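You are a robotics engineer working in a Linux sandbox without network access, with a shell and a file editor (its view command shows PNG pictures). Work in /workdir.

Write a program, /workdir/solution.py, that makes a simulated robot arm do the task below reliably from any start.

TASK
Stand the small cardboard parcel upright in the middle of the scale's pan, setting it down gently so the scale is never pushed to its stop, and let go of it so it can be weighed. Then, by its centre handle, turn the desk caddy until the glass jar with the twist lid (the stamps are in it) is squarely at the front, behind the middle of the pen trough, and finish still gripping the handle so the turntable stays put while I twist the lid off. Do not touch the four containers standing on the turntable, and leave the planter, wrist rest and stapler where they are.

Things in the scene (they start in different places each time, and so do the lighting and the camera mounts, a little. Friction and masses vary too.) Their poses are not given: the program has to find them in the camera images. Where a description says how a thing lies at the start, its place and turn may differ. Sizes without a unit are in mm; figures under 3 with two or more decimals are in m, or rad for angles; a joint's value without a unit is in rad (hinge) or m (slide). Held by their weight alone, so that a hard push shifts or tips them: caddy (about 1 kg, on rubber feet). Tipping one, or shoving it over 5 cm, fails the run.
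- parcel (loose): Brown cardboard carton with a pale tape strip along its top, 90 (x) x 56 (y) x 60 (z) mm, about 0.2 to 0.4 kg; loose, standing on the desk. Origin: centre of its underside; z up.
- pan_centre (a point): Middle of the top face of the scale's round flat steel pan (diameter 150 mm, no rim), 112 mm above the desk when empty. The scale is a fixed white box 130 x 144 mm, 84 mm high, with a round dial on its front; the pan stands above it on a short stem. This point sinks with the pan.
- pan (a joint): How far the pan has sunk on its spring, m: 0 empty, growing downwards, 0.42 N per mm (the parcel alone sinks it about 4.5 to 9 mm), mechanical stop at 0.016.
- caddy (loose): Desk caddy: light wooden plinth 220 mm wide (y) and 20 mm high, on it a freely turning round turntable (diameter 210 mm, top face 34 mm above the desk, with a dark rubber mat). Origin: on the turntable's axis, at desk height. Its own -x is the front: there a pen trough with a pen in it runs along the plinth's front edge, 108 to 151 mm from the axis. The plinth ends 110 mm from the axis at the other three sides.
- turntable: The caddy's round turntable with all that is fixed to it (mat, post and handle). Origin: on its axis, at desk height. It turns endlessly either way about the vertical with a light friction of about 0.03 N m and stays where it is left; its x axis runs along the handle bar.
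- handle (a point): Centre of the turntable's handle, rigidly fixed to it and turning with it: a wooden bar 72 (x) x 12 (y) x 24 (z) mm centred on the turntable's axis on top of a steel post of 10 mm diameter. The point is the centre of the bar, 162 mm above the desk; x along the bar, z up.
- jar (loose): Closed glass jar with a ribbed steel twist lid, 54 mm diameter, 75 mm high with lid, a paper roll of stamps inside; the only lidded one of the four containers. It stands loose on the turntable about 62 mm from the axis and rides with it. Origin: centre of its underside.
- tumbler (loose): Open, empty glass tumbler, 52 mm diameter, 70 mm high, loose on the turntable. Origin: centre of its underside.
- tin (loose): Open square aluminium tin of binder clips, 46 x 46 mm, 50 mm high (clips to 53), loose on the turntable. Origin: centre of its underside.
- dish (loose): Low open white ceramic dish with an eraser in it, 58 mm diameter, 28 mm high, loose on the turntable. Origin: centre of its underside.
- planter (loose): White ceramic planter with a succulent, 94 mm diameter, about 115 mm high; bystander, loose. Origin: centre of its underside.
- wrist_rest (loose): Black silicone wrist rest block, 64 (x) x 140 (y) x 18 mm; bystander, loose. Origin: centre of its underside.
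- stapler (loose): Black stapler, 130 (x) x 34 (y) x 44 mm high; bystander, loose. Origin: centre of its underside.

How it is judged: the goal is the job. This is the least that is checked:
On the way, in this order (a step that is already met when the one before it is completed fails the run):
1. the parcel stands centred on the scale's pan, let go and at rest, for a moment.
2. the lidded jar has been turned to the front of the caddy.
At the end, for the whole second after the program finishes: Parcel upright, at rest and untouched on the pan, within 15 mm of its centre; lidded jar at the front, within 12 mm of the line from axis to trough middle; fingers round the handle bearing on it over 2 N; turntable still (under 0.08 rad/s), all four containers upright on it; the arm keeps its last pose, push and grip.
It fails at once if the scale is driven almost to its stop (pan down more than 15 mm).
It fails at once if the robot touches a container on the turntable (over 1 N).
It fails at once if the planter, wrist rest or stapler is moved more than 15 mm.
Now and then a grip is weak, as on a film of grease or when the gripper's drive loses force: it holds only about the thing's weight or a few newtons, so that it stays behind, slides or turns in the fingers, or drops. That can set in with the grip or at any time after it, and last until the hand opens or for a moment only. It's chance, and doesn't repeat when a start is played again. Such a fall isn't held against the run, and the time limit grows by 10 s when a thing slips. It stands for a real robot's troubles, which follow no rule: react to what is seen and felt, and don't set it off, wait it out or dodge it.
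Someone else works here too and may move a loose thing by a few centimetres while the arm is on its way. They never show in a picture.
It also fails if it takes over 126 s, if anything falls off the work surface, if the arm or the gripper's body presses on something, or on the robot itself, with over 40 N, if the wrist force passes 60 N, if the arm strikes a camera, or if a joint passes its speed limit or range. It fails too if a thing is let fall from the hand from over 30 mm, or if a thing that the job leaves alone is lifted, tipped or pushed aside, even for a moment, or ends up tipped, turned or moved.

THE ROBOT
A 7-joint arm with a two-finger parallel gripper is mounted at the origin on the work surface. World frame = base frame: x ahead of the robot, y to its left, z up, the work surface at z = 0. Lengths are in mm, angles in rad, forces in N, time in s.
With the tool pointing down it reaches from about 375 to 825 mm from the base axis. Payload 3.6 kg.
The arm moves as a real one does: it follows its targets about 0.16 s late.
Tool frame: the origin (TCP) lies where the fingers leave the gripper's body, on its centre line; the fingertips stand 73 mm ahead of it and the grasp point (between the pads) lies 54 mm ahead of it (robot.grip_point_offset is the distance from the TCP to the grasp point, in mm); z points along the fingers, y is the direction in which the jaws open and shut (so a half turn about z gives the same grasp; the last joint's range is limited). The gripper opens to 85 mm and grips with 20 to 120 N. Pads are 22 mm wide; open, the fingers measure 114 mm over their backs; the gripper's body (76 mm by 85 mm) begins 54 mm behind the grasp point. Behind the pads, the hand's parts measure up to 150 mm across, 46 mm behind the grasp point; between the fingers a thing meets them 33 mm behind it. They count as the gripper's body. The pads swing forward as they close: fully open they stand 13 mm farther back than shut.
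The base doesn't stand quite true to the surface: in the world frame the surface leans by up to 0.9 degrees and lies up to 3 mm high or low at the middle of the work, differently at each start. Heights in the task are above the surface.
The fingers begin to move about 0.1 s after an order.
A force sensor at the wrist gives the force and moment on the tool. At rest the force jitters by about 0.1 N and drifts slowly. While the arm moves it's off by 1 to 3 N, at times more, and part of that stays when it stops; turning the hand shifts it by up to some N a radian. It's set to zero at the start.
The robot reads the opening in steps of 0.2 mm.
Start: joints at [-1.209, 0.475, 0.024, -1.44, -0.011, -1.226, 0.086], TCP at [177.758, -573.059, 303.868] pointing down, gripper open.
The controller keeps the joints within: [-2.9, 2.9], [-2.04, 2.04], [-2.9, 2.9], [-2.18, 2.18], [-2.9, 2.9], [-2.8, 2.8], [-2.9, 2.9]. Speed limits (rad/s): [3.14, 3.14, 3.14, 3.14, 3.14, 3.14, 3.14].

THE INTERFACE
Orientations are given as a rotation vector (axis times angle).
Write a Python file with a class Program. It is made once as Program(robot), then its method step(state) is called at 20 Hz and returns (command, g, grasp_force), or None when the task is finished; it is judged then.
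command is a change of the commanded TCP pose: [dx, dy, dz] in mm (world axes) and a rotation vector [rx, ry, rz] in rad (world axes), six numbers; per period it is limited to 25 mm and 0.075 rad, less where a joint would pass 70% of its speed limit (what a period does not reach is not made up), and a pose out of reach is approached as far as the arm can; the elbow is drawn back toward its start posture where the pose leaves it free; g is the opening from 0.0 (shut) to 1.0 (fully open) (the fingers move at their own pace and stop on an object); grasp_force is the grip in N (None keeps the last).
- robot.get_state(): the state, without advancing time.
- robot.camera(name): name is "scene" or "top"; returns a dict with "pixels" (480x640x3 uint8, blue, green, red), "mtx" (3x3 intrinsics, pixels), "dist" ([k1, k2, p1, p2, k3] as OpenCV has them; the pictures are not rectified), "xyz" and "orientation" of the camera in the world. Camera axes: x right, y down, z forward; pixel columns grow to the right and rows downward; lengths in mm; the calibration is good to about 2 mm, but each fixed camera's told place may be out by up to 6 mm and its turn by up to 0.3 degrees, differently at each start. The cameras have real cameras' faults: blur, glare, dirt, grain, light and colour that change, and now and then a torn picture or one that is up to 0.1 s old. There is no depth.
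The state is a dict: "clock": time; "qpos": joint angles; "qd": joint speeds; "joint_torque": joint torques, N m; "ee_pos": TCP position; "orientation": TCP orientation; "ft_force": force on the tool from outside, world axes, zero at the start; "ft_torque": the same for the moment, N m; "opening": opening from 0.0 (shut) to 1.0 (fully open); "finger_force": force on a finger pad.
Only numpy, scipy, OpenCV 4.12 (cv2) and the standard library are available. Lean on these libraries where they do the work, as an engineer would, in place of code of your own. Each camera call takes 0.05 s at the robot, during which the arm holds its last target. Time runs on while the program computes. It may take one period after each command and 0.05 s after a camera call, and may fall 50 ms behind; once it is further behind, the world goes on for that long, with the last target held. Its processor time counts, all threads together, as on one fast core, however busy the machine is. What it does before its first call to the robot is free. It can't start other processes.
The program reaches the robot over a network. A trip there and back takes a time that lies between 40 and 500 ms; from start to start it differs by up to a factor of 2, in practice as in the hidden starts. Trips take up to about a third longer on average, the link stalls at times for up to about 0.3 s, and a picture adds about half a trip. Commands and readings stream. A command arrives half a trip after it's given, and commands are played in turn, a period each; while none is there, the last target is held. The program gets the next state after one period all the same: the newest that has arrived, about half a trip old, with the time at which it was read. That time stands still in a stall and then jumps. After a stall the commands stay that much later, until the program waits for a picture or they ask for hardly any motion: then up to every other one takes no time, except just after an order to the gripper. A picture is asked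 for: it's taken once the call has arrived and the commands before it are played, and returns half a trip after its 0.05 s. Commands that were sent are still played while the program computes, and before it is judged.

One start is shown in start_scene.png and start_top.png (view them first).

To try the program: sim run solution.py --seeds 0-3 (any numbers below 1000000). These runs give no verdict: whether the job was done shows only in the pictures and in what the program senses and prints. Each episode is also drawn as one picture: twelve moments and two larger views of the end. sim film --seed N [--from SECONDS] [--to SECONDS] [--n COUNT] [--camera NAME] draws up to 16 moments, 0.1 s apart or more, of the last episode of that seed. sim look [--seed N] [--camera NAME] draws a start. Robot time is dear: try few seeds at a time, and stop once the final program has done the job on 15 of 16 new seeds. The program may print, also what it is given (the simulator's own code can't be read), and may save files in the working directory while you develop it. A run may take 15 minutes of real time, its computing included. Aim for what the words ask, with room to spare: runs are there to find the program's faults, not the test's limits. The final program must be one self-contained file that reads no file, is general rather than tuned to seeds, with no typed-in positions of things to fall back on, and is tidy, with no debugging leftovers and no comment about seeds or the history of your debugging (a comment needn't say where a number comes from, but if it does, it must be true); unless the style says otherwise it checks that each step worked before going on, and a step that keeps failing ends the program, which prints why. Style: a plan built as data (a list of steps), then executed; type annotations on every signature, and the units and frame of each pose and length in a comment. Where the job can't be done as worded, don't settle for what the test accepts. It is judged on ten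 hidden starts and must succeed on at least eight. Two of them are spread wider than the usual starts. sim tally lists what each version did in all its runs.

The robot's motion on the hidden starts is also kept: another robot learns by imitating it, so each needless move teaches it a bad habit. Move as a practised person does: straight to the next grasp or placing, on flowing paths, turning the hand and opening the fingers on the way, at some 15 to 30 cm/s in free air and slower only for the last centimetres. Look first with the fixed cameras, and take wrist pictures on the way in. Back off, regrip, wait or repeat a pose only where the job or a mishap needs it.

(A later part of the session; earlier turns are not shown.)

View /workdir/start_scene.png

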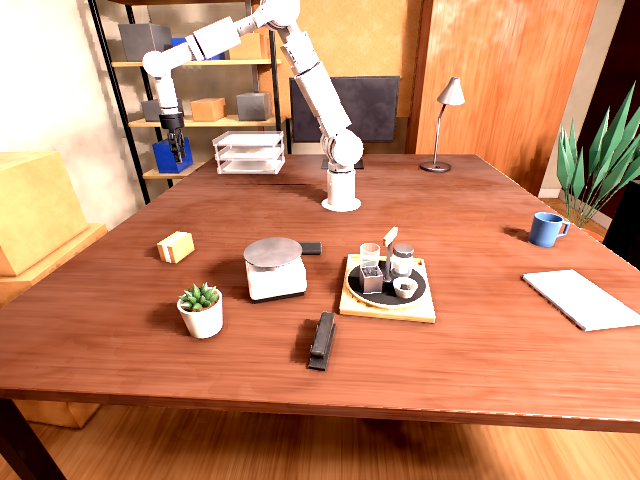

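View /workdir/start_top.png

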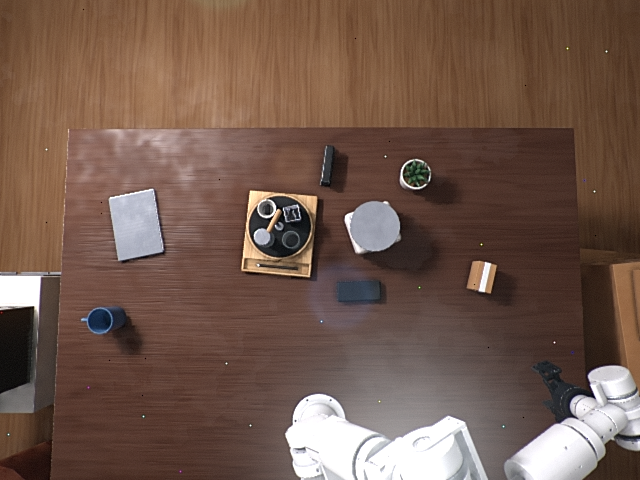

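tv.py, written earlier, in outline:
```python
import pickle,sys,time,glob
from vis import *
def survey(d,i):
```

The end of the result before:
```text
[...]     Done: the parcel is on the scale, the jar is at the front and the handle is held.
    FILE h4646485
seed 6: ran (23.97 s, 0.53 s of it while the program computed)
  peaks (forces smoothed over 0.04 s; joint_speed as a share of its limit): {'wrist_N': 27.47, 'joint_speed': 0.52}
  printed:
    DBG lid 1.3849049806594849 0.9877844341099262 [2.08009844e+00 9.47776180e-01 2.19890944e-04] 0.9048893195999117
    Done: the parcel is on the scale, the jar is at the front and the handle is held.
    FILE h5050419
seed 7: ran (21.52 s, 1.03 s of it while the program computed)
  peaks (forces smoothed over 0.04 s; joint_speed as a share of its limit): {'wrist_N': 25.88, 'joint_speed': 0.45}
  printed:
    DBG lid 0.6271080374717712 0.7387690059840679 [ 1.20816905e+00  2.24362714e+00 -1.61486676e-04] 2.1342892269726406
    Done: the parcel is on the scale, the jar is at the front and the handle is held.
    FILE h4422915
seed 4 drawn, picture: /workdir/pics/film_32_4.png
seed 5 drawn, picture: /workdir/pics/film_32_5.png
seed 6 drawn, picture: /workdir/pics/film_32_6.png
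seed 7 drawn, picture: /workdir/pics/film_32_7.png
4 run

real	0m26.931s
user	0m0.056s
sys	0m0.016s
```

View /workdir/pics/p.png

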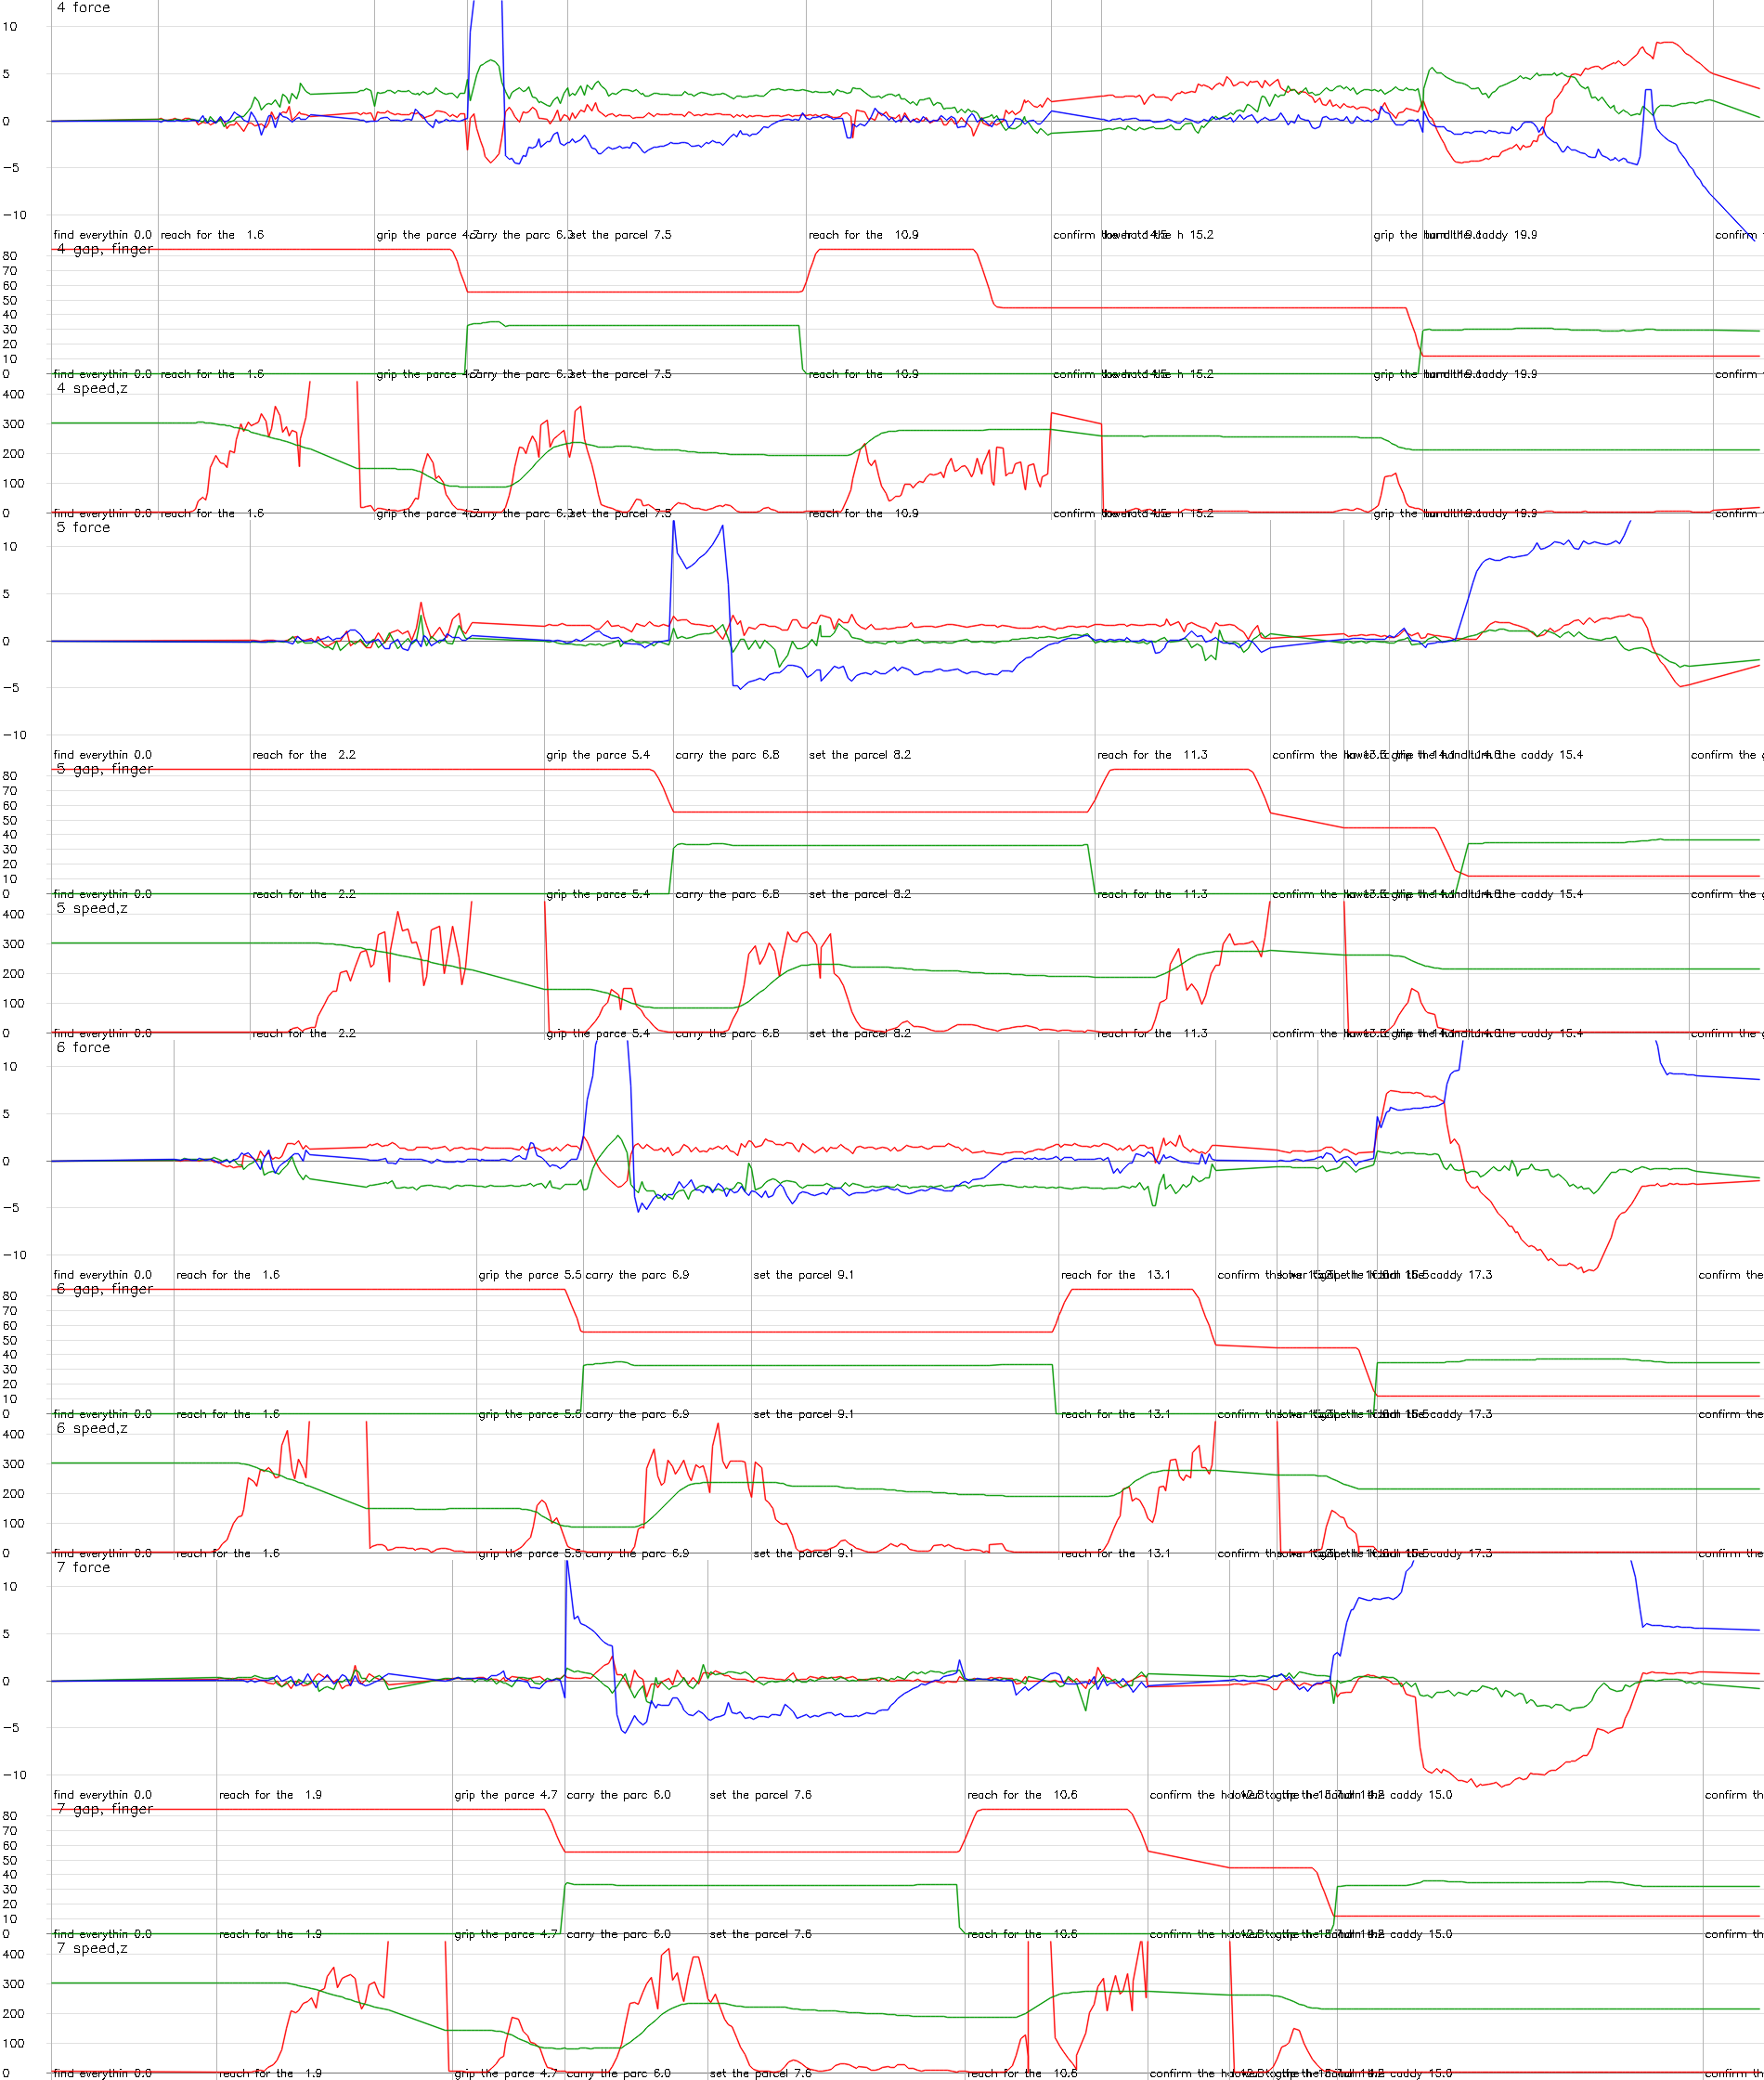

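```bash
cd /workdir; cat > det.py <<'E'
from tv import *
for s in sys.argv[1:]:
    D=pickle.load(open(f'data/r{s}.pkl','rb'));L=D['st']
    i0=max(i for i,l in enumerate(L) if l[3].startswith('lower'))-2
    print('seed',s,'desk',D['est'][14:17]*[1,57.3,57.3])
    for st,out,T,tag in L[i0::4]:
        R=Rotation.from_rotvec(st['orientation']);p=st['ee_pos']+R.apply([0,0,53.9])
        print('%.2f'%st['clock'],tag[:6],p-T[:3],(R*Rotation.from_euler('xz',[np.pi,T[3]]).inv()).as_rotvec()*57.3,'F',st['ft_force'].round(1),'M',st['ft_torque'],'%.1f'%(st['opening']*85),st['qd'][[0,1,2,3,4,5,6]])
E
python3 det.py 4 7
```

```text
seed 4 desk [-2.43 -0.07 -0.18]
18.96 lower  [-1.37 -0.96 38.78] [-0.14  0.41 -3.41] F [1.4 3.1 0.2] M [ 0.1  -0.06  0.02] 45.0 [ 0.07 -0.   -0.12  0.    0.06  0.01 -0.41]
19.16 grip t [-1.25 -0.97 39.58] [-0.11  0.29 -0.7 ] F [1.3 3.3 0.2] M [ 0.09 -0.05  0.02] 45.0 [ 0.12  0.   -0.18 -0.    0.06  0.1  -0.17]
19.37 grip t [ 1.54  0.75 26.17] [ 0.11 -0.48 -0.11] F [1.  3.1 0.7] M [ 0.1  -0.05  0.03] 45.0 [ 0.16  0.13 -0.22 -0.14  0.02  0.26 -0.04]
19.57 grip t [-0.38  0.45  3.98] [-0.02 -0.13  0.01] F [ 0.9  3.2 -0.4] M [ 0.11 -0.04  0.02] 45.0 [ 0.11  0.06 -0.18 -0.03  0.06  0.12 -0.06]
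19.74 grip t [-1.07 -0.05 -0.7 ] [-0.06 -0.06  0.01] F [ 1.   3.2 -0.1] M [ 0.11 -0.05  0.03] 26.9 [ 0.1   0.01 -0.15 -0.    0.08  0.02 -0.06]
19.95 turn t [-1.95  0.44 -1.83] [-0.04  0.03  1.  ] F [ 0.4  5.4 -0.1] M [0.26 0.12 0.02] 11.6 [ 0.09  0.01 -0.13  0.04  0.07 -0.01 -0.06]
20.16 turn t [-1.91  0.4  -1.84] [-0.04  0.08  5.66] F [-2.4  4.7 -0.7] M [ 0.15  0.57 -0.  ] 11.6 [ 0.08  0.01 -0.11  0.03  0.06  0.   -0.07]
20.34 turn t [-1.88  0.41 -1.81] [-0.03  0.09 13.77] F [-4.4  4.1 -1.4] M [0.04 0.89 0.01] 11.6 [ 0.07  0.01 -0.1   0.02  0.06  0.   -0.05]
20.56 turn t [-1.91  0.46 -1.86] [-0.02  0.1  23.8 ] F [-4.2  3.4 -1.3] M [-0.04  0.88  0.07] 11.6 [ 0.1   0.01 -0.15  0.03  0.09  0.    0.16]
20.77 turn t [-1.92  0.64 -1.83] [-0.02  0.11 32.5 ] F [-4.   2.9 -1.4] M [-0.15  0.84  0.07] 11.6 [ 0.15  0.02 -0.22  0.05  0.13  0.    0.4 ]
20.95 turn t [-1.9   0.91 -1.85] [-0.    0.11 40.42] F [-3.8  3.6 -1.3] M [-0.1   0.81  0.07] 11.6 [ 0.18  0.03 -0.27  0.07  0.16  0.    0.62]
21.15 turn t [-1.8   1.27 -1.84] [ 0.01  0.1  45.66] F [-2.9  4.1 -0.6] M [-0.04  0.74  0.08] 11.6 [ 0.2   0.04 -0.3   0.07  0.18  0.    0.83]
21.35 turn t [-1.53  1.71 -1.9 ] [ 0.02  0.05 48.46] F [-2.8  4.5 -0.2] M [-0.05  0.93  0.08] 11.6 [ 0.21  0.05 -0.32  0.08  0.2  -0.    1.02]
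21.53 turn t [-1.15  2.05 -1.89] [ 0.02 -0.01 49.94] F [-1.5  4.8 -1.2] M [0.01 0.77 0.05] 11.6 [ 0.21  0.06 -0.32  0.08  0.21 -0.01  1.12]
21.77 turn t [-0.56  2.38 -1.86] [ 0.02 -0.06 44.92] F [ 2.2  5.  -2.4] M [0.1  0.34 0.07] 11.6 [ 0.19  0.06 -0.31  0.08  0.21 -0.02  1.18]
21.95 turn t [-0.01  2.48 -1.88] [ 0.01 -0.11 41.39] F [ 4.   4.7 -2.7] M [0.11 0.04 0.09] 11.6 [ 0.17  0.06 -0.28  0.07  0.19 -0.02  1.14]
22.13 turn t [ 0.55  2.43 -1.86] [ 0.01 -0.18 35.5 ] F [ 4.7  3.7 -3.4] M [0.03 0.02 0.09] 11.6 [ 0.14  0.06 -0.24  0.06  0.17 -0.01  1.13]
22.35 turn t [ 1.08  2.22 -1.89] [ 0.02 -0.25 25.35] F [ 5.8  2.5 -3.9] M [-0.03  0.01  0.08] 11.6 [ 0.1   0.05 -0.18  0.04  0.13 -0.02  0.93]
22.57 turn t [ 1.51  1.96 -1.85] [ 0.04 -0.3  14.38] F [ 6.   1.3 -4.2] M [-0.12 -0.1   0.07] 11.6 [ 0.06  0.03 -0.11  0.03  0.08 -0.01  0.72]
22.75 turn t [ 1.73  1.69 -1.9 ] [ 0.05 -0.31  6.94] F [ 5.8  1.1 -4. ] M [-0.19 -0.23  0.07] 11.6 [ 0.02  0.01 -0.04  0.01  0.03 -0.    0.51]
22.96 turn t [ 1.85  1.6  -1.85] [ 0.07 -0.32  1.9 ] F [ 7.1  0.7 -4.7] M [-0.18 -0.36  0.08] 11.6 [-0.    0.    0.   -0.   -0.    0.    0.26]
23.16 turn t [ 1.76  1.56 -1.94] [-0.04 -0.15  0.35] F [6.8 0.8 3.3] M [-0.1  -0.57  0.08] 11.6 [-0.05 -0.01  0.08 -0.   -0.05 -0.01  0.09]
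23.35 turn t [ 1.07  1.31 -1.92] [-0.02 -0.01  0.11] F [ 8.3  1.6 -1.7] M [ 0.02 -0.96  0.08] 11.6 [-0.05 -0.03  0.08 -0.02 -0.06  0.    0.05]
23.57 turn t [-0.01  0.9  -1.9 ] [-0.05  0.12  0.05] F [ 7.9  1.7 -3.2] M [ 0.07 -1.    0.07] 11.6 [-0.05 -0.03  0.08 -0.03 -0.05  0.01  0.03]
23.76 turn t [-0.81  0.52 -1.81] [-0.05  0.18  0.01] F [ 6.6  1.9 -5.2] M [ 0.11 -0.87  0.07] 11.6 [-0.04 -0.02  0.07 -0.02 -0.05  0.    0.03]
23.93 turn t [-1.14  0.29 -1.84] [-0.06  0.21 -0.  ] F [ 5.7  2.1 -7. ] M [ 0.15 -0.74  0.06] 11.6 [-0.04 -0.02  0.07 -0.02 -0.05  0.01  0.03]
seed 7 desk [-2.05  0.48  0.56]
14.07 lower  [-0.77 -0.03 42.08] [-0.02  0.1   0.02] F [-0.3  0.6  0. ] M [ 0.01 -0.01  0.01] 45.0 [ 0.  0. -0. -0. -0.  0. -0.]
14.27 grip t [ 1.04  0.26 43.45] [ 0.04 -0.18  0.04] F [-0.9  0.5  0.5] M [0.01 0.01 0.  ] 45.0 [ 0.04  0.06 -0.06 -0.    0.02  0.13 -0.02]
14.46 grip t [ 1.29  0.55 24.89] [ 0.07 -0.17  0.04] F [-0.4  0.2 -0.2] M [ 0.02 -0.01  0.01] 45.0 [ 0.05  0.14 -0.07 -0.15  0.01  0.27 -0.01]
14.68 grip t [0.17 0.37 3.44] [0.01 0.02 0.04] F [-0.5  0.6 -0.5] M [ 0.02 -0.01  0.  ] 45.0 [ 0.04  0.05 -0.05 -0.04  0.02  0.09 -0.02]
14.88 grip t [0.15 0.35 0.27] [ 0.02 -0.02  0.05] F [-0.2  0.4  0.1] M [ 0.01 -0.01  0.  ] 18.1 [ 0.03  0.01 -0.04 -0.    0.02  0.01 -0.02]
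15.07 turn t [-0.3   0.03  0.14] [-0.   -0.01 -1.  ] F [-1.3 -0.   6.1] M [ 0.19 -0.11  0.01] 11.6 [ 0.03  0.   -0.04  0.    0.02  0.01 -0.01]
15.22 turn t [-0.33 -0.04  0.11] [ 0.   -0.06 -5.58] F [0.3 0.4 8.8] M [ 0.29 -0.31  0.  ] 11.6 [ 0.03  0.   -0.04  0.    0.02  0.01 -0.  ]
15.47 turn t [-0.31 -0.02  0.12] [  0.02  -0.08 -13.56] F [0.3 0.4 8.6] M [ 0.29 -0.32 -0.  ] 11.6 [ 0.02  0.   -0.02  0.    0.01  0.   -0.04]
15.67 turn t [-0.33 -0.04  0.1 ] [  0.02  -0.08 -23.15] F [-0.4  0.1  8.9] M [ 0.26 -0.26 -0.04] 11.6 [-0.    0.   -0.   -0.    0.    0.   -0.23]
15.88 turn t [-0.36 -0.08  0.09] [ -0.06   0.07 -31.7 ] F [-1.7 -0.2 13.4] M [ 0.12 -0.15 -0.03] 11.6 [-0.06 -0.    0.09  0.   -0.06 -0.03 -0.49]
16.07 turn t [-0.33 -0.16 -0.02] [ -0.15   0.15 -39.11] F [-9.8 -1.8 23.4] M [-0.03  1.07 -0.04] 11.6 [-0.1  -0.02  0.14 -0.03 -0.08 -0.   -0.7 ]
16.26 turn t [-0.4  -0.35 -0.01] [ -0.18   0.15 -44.72] F [-9.7 -1.  23. ] M [ 0.01  1.06 -0.03] 11.6 [-0.13 -0.02  0.19 -0.04 -0.11 -0.   -0.89]
16.48 turn t [-0.44 -0.65 -0.03] [ -0.2    0.16 -46.42] F [-10.8  -1.6  24.1] M [ 0.03  1.15 -0.02] 11.6 [-0.15 -0.02  0.21 -0.05 -0.12 -0.   -1.08]
16.65 turn t [-0.44 -0.88 -0.07] [ -0.21   0.16 -48.65] F [-11.   -0.5  24.4] M [ 0.01  1.17 -0.02] 11.6 [-0.16 -0.02  0.22 -0.05 -0.12 -0.   -1.18]
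16.88 turn t [-0.24 -1.21 -0.08] [ -0.21   0.15 -44.55] F [-11.2  -1.7  23.8] M [ 0.02  1.07 -0.01] 11.6 [-0.15 -0.02  0.22 -0.05 -0.12 -0.   -1.26]
17.08 turn t [-0.04 -1.42 -0.1 ] [ -0.22   0.14 -39.4 ] F [-10.3  -1.3  23.4] M [-0.15  0.97 -0.  ] 11.6 [-0.14 -0.01  0.19 -0.04 -0.1  -0.   -1.22]
17.24 turn t [ 0.16 -1.65 -0.09] [ -0.22   0.12 -35.91] F [-9.9 -2.1 23.5] M [-0.26  0.82  0.  ] 11.6 [-0.12 -0.01  0.16 -0.04 -0.09 -0.   -1.15]
17.46 turn t [ 0.39 -1.72 -0.13] [ -0.21   0.11 -26.2 ] F [-9.4 -2.9 22.1] M [-0.33  0.66  0.01] 11.6 [-0.08 -0.    0.11 -0.02 -0.06 -0.   -1.01]
17.68 turn t [ 0.64 -1.74 -0.11] [ -0.19   0.09 -15.52] F [-8.6 -3.2 22.2] M [-0.35  0.46  0.01] 11.6 [-0.03 -0.    0.05 -0.01 -0.03  0.   -0.78]
17.88 turn t [ 0.83 -1.8  -0.06] [-0.19  0.08 -7.16] F [-7.9 -2.6 20.7] M [-0.25  0.27  0.01] 11.6 [-0.    0.   -0.    0.   -0.   -0.   -0.55]
18.07 turn t [ 0.86 -1.88 -0.16] [-0.23  0.02 -2.16] F [-5.3 -0.2 25.6] M [ 0.23 -0.09  0.01] 11.6 [ 0.06 -0.   -0.07  0.    0.01  0.02 -0.31]
18.28 turn t [ 0.87 -1.85 -0.08] [-0.23 -0.09 -0.29] F [-4.9 -1.  20. ] M [ 0.12 -0.13  0.01] 11.6 [ 0.09  0.   -0.15  0.02  0.11  0.03 -0.1 ]
18.48 turn t [ 0.8  -1.87  0.05] [-0.13 -0.17 -0.2 ] F [-0.  -0.2  7.5] M [ 0.17 -0.89 -0.  ] 11.6 [ 0.09  0.   -0.13  0.02  0.07  0.02 -0.07]
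18.67 turn t [ 0.73 -1.87  0.06] [-0.12 -0.18 -0.19] F [ 0.9 -0.   5.9] M [ 0.19 -1.02  0.01] 11.6 [ 0.09  0.01 -0.12  0.03  0.06  0.   -0.05]
18.88 turn t [ 0.72 -1.88  0.07] [-0.11 -0.18 -0.19] F [0.7 0.1 5.7] M [ 0.2  -1.02  0.  ] 11.6 [ 0.08  0.01 -0.11  0.03  0.06  0.   -0.03]
19.07 turn t [ 0.73 -1.93  0.08] [-0.11 -0.18 -0.19] F [ 0.8 -0.1  5.6] M [ 0.15 -1.03 -0.  ] 11.6 [ 0.07  0.01 -0.11  0.02  0.06  0.   -0.02]
19.88 confir [ 0.7  -1.94  0.07] [-0.16 -0.18 -0.12] F [ 0.7 -0.8  5.4] M [ 0.06 -0.99 -0.  ] 11.6 [ 0.01  0.   -0.01  0.    0.01  0.   -0.04]
```

```bash
cd /workdir; cat > nom.py <<'E'
from tv import *
for s in range(8):
    D=pickle.load(open(f'data/r{s}.pkl','rb'));L=D['st']
    p=np.array([177.758,-573.059,303.868]);R=Rotation.from_rotvec(L[0][0]['orientation']);o=[]
    for i,(st,out,T,tag) in enumerate(L):
        if out is None or (tag!=L[i+1][3] and tag in('set','hdown','close','hclose','set the parcel down','grip the handle','grip the parcel')): o.append((tag[:8],st['ee_pos']-p,(Rotation.from_rotvec(st['orientation'])*R.inv()).as_rotvec()*57.3))
        if out is not None: p=p+out[0][:3];R=Rotation.from_rotvec(out[0][3:])*R
    R0=Rotation.from_rotvec(L[0][0]['orientation']);x=R0.apply([1,0,0])
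    print(s,'start',L[0][0]['ee_pos']-[177.758,-573.059,303.868],(Rotation.from_euler('xz',[np.pi,np.arctan2(x[1],x[0])])*R0.inv()).as_rotvec()*57.3,np.arctan2(x[1],x[0]))
    for a in o: print('    ',*a)
E
python3 nom.py
```

```text
0 start [ 3.29  1.97 -3.65] [-0.41 -0.07  0.  ] -1.2633279447142116
     close [0.62 0.42 0.24] [-0.41 -0.5  -0.37]
     set [-0.3   0.03 -0.25] [-0.32 -0.23 -0.38]
     hdown [0.12 0.06 0.87] [ 0.18 -0.37 -0.38]
     hclose [-0.71  0.94 -0.16] [ 0.24 -0.32 -0.48]
     end [ 2.81  3.88 -0.17] [-0.23 -0.09 -0.15]
1 start [-0.47 -0.87 -2.45] [-0.16  0.03  0.  ] -1.269554542570925
     close [ 0.27 -0.23  0.52] [-0.16  0.06  0.08]
     set [0.17 0.02 0.01] [-0.11  0.08 -0.02]
     hdown [0.12 0.35 0.84] [-0.1  -0.12  0.01]
     hclose [-0.27 -1.38 -0.09] [-0.16 -0.06 -0.28]
     end [ 0.1  -1.54 -0.1 ] [-0.1  -0.11 -0.35]
2 start [ 4.19  1.26 -0.39] [-0.1   0.23  0.  ] -1.2650805905916873
     close [-0.19  0.86 -0.04] [-0.17 -0.01 -0.28]
     set [-0.27  0.06 -0.38] [-0.24 -0.06 -0.29]
     hdown [0.17 0.13 1.01] [-0.24 -0.03 -0.28]
     hclose [-0.38  0.11 -0.37] [-0.23 -0.01 -0.2 ]
     end [ 3.79 -4.22 -0.32] [ 0.03 -0.4  -0.69]
3 start [ 4.14  2.17 -1.66] [-0.19  0.19  0.  ] -1.265141855534478
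     close [ 0.93 -0.44  0.85] [-0.2   0.09 -0.1 ]
     set [ 0.02  0.06 -0.11] [-0.09  0.24 -0.27]
     hdown [0.16 0.15 1.06] [-0.2   0.17 -0.28]
     hclose [ 0.32  0.18 -0.01] [-0.18  0.12 -0.26]
     end [ 0.07  0.32 -0.08] [-0.33  0.04 -0.37]
4 start [ 0.14 -0.35 -0.39] [-0.03  0.27 -0.  ] -1.2705808559468006
     grip the [-0.6  -1.04  0.29] [ 0.28  0.02 -0.11]
     set the  [ 0.25  0.83 -0.05] [0.27 0.02 0.12]
     grip the [-1.2  -0.14 -0.39] [0.2  0.08 0.08]
     confirm  [-0.23 -0.51 -0.56] [-0.27 -0.06 -0.01]
5 start [ 3.5   3.04 -1.65] [-0.41  0.1   0.  ] -1.264787439900215
     grip the [0.1  0.12 0.35] [-0.19  0.33 -0.34]
     set the  [0.08 0.06 0.69] [-0.22  0.34 -0.29]
     grip the [0.18 0.05 0.45] [-0.37  0.16 -0.3 ]
     confirm  [-0.18  0.02  0.21] [-0.28  0.61 -0.08]
6 start [ 0.09 -0.49 -2.58] [-0.24  0.18  0.  ] -1.2708868358187546
     grip the [-0.03  0.21  0.46] [0.15 0.29 0.17]
     set the  [0.06 0.02 0.03] [0.12 0.25 0.03]
     grip the [-0.03 -0.01  0.34] [-0.13  0.27  0.05]
     confirm  [-0.6  -1.84  0.23] [-0.25 -0.27 -0.28]
7 start [ 4.17  1.31 -0.41] [-0.11  0.22  0.  ] -1.2655462065609586
     grip the [ 0.03 -0.16  0.54] [-0.12  0.23 -0.26]
     set the  [0.12 0.05 0.28] [-0.1   0.21 -0.21]
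     grip the [-0.3  -0.24  0.34] [-0.26  0.23 -0.03]
     confirm  [ 0.5  -2.11  0.24] [-0.09 -0.44 -0.41]
```

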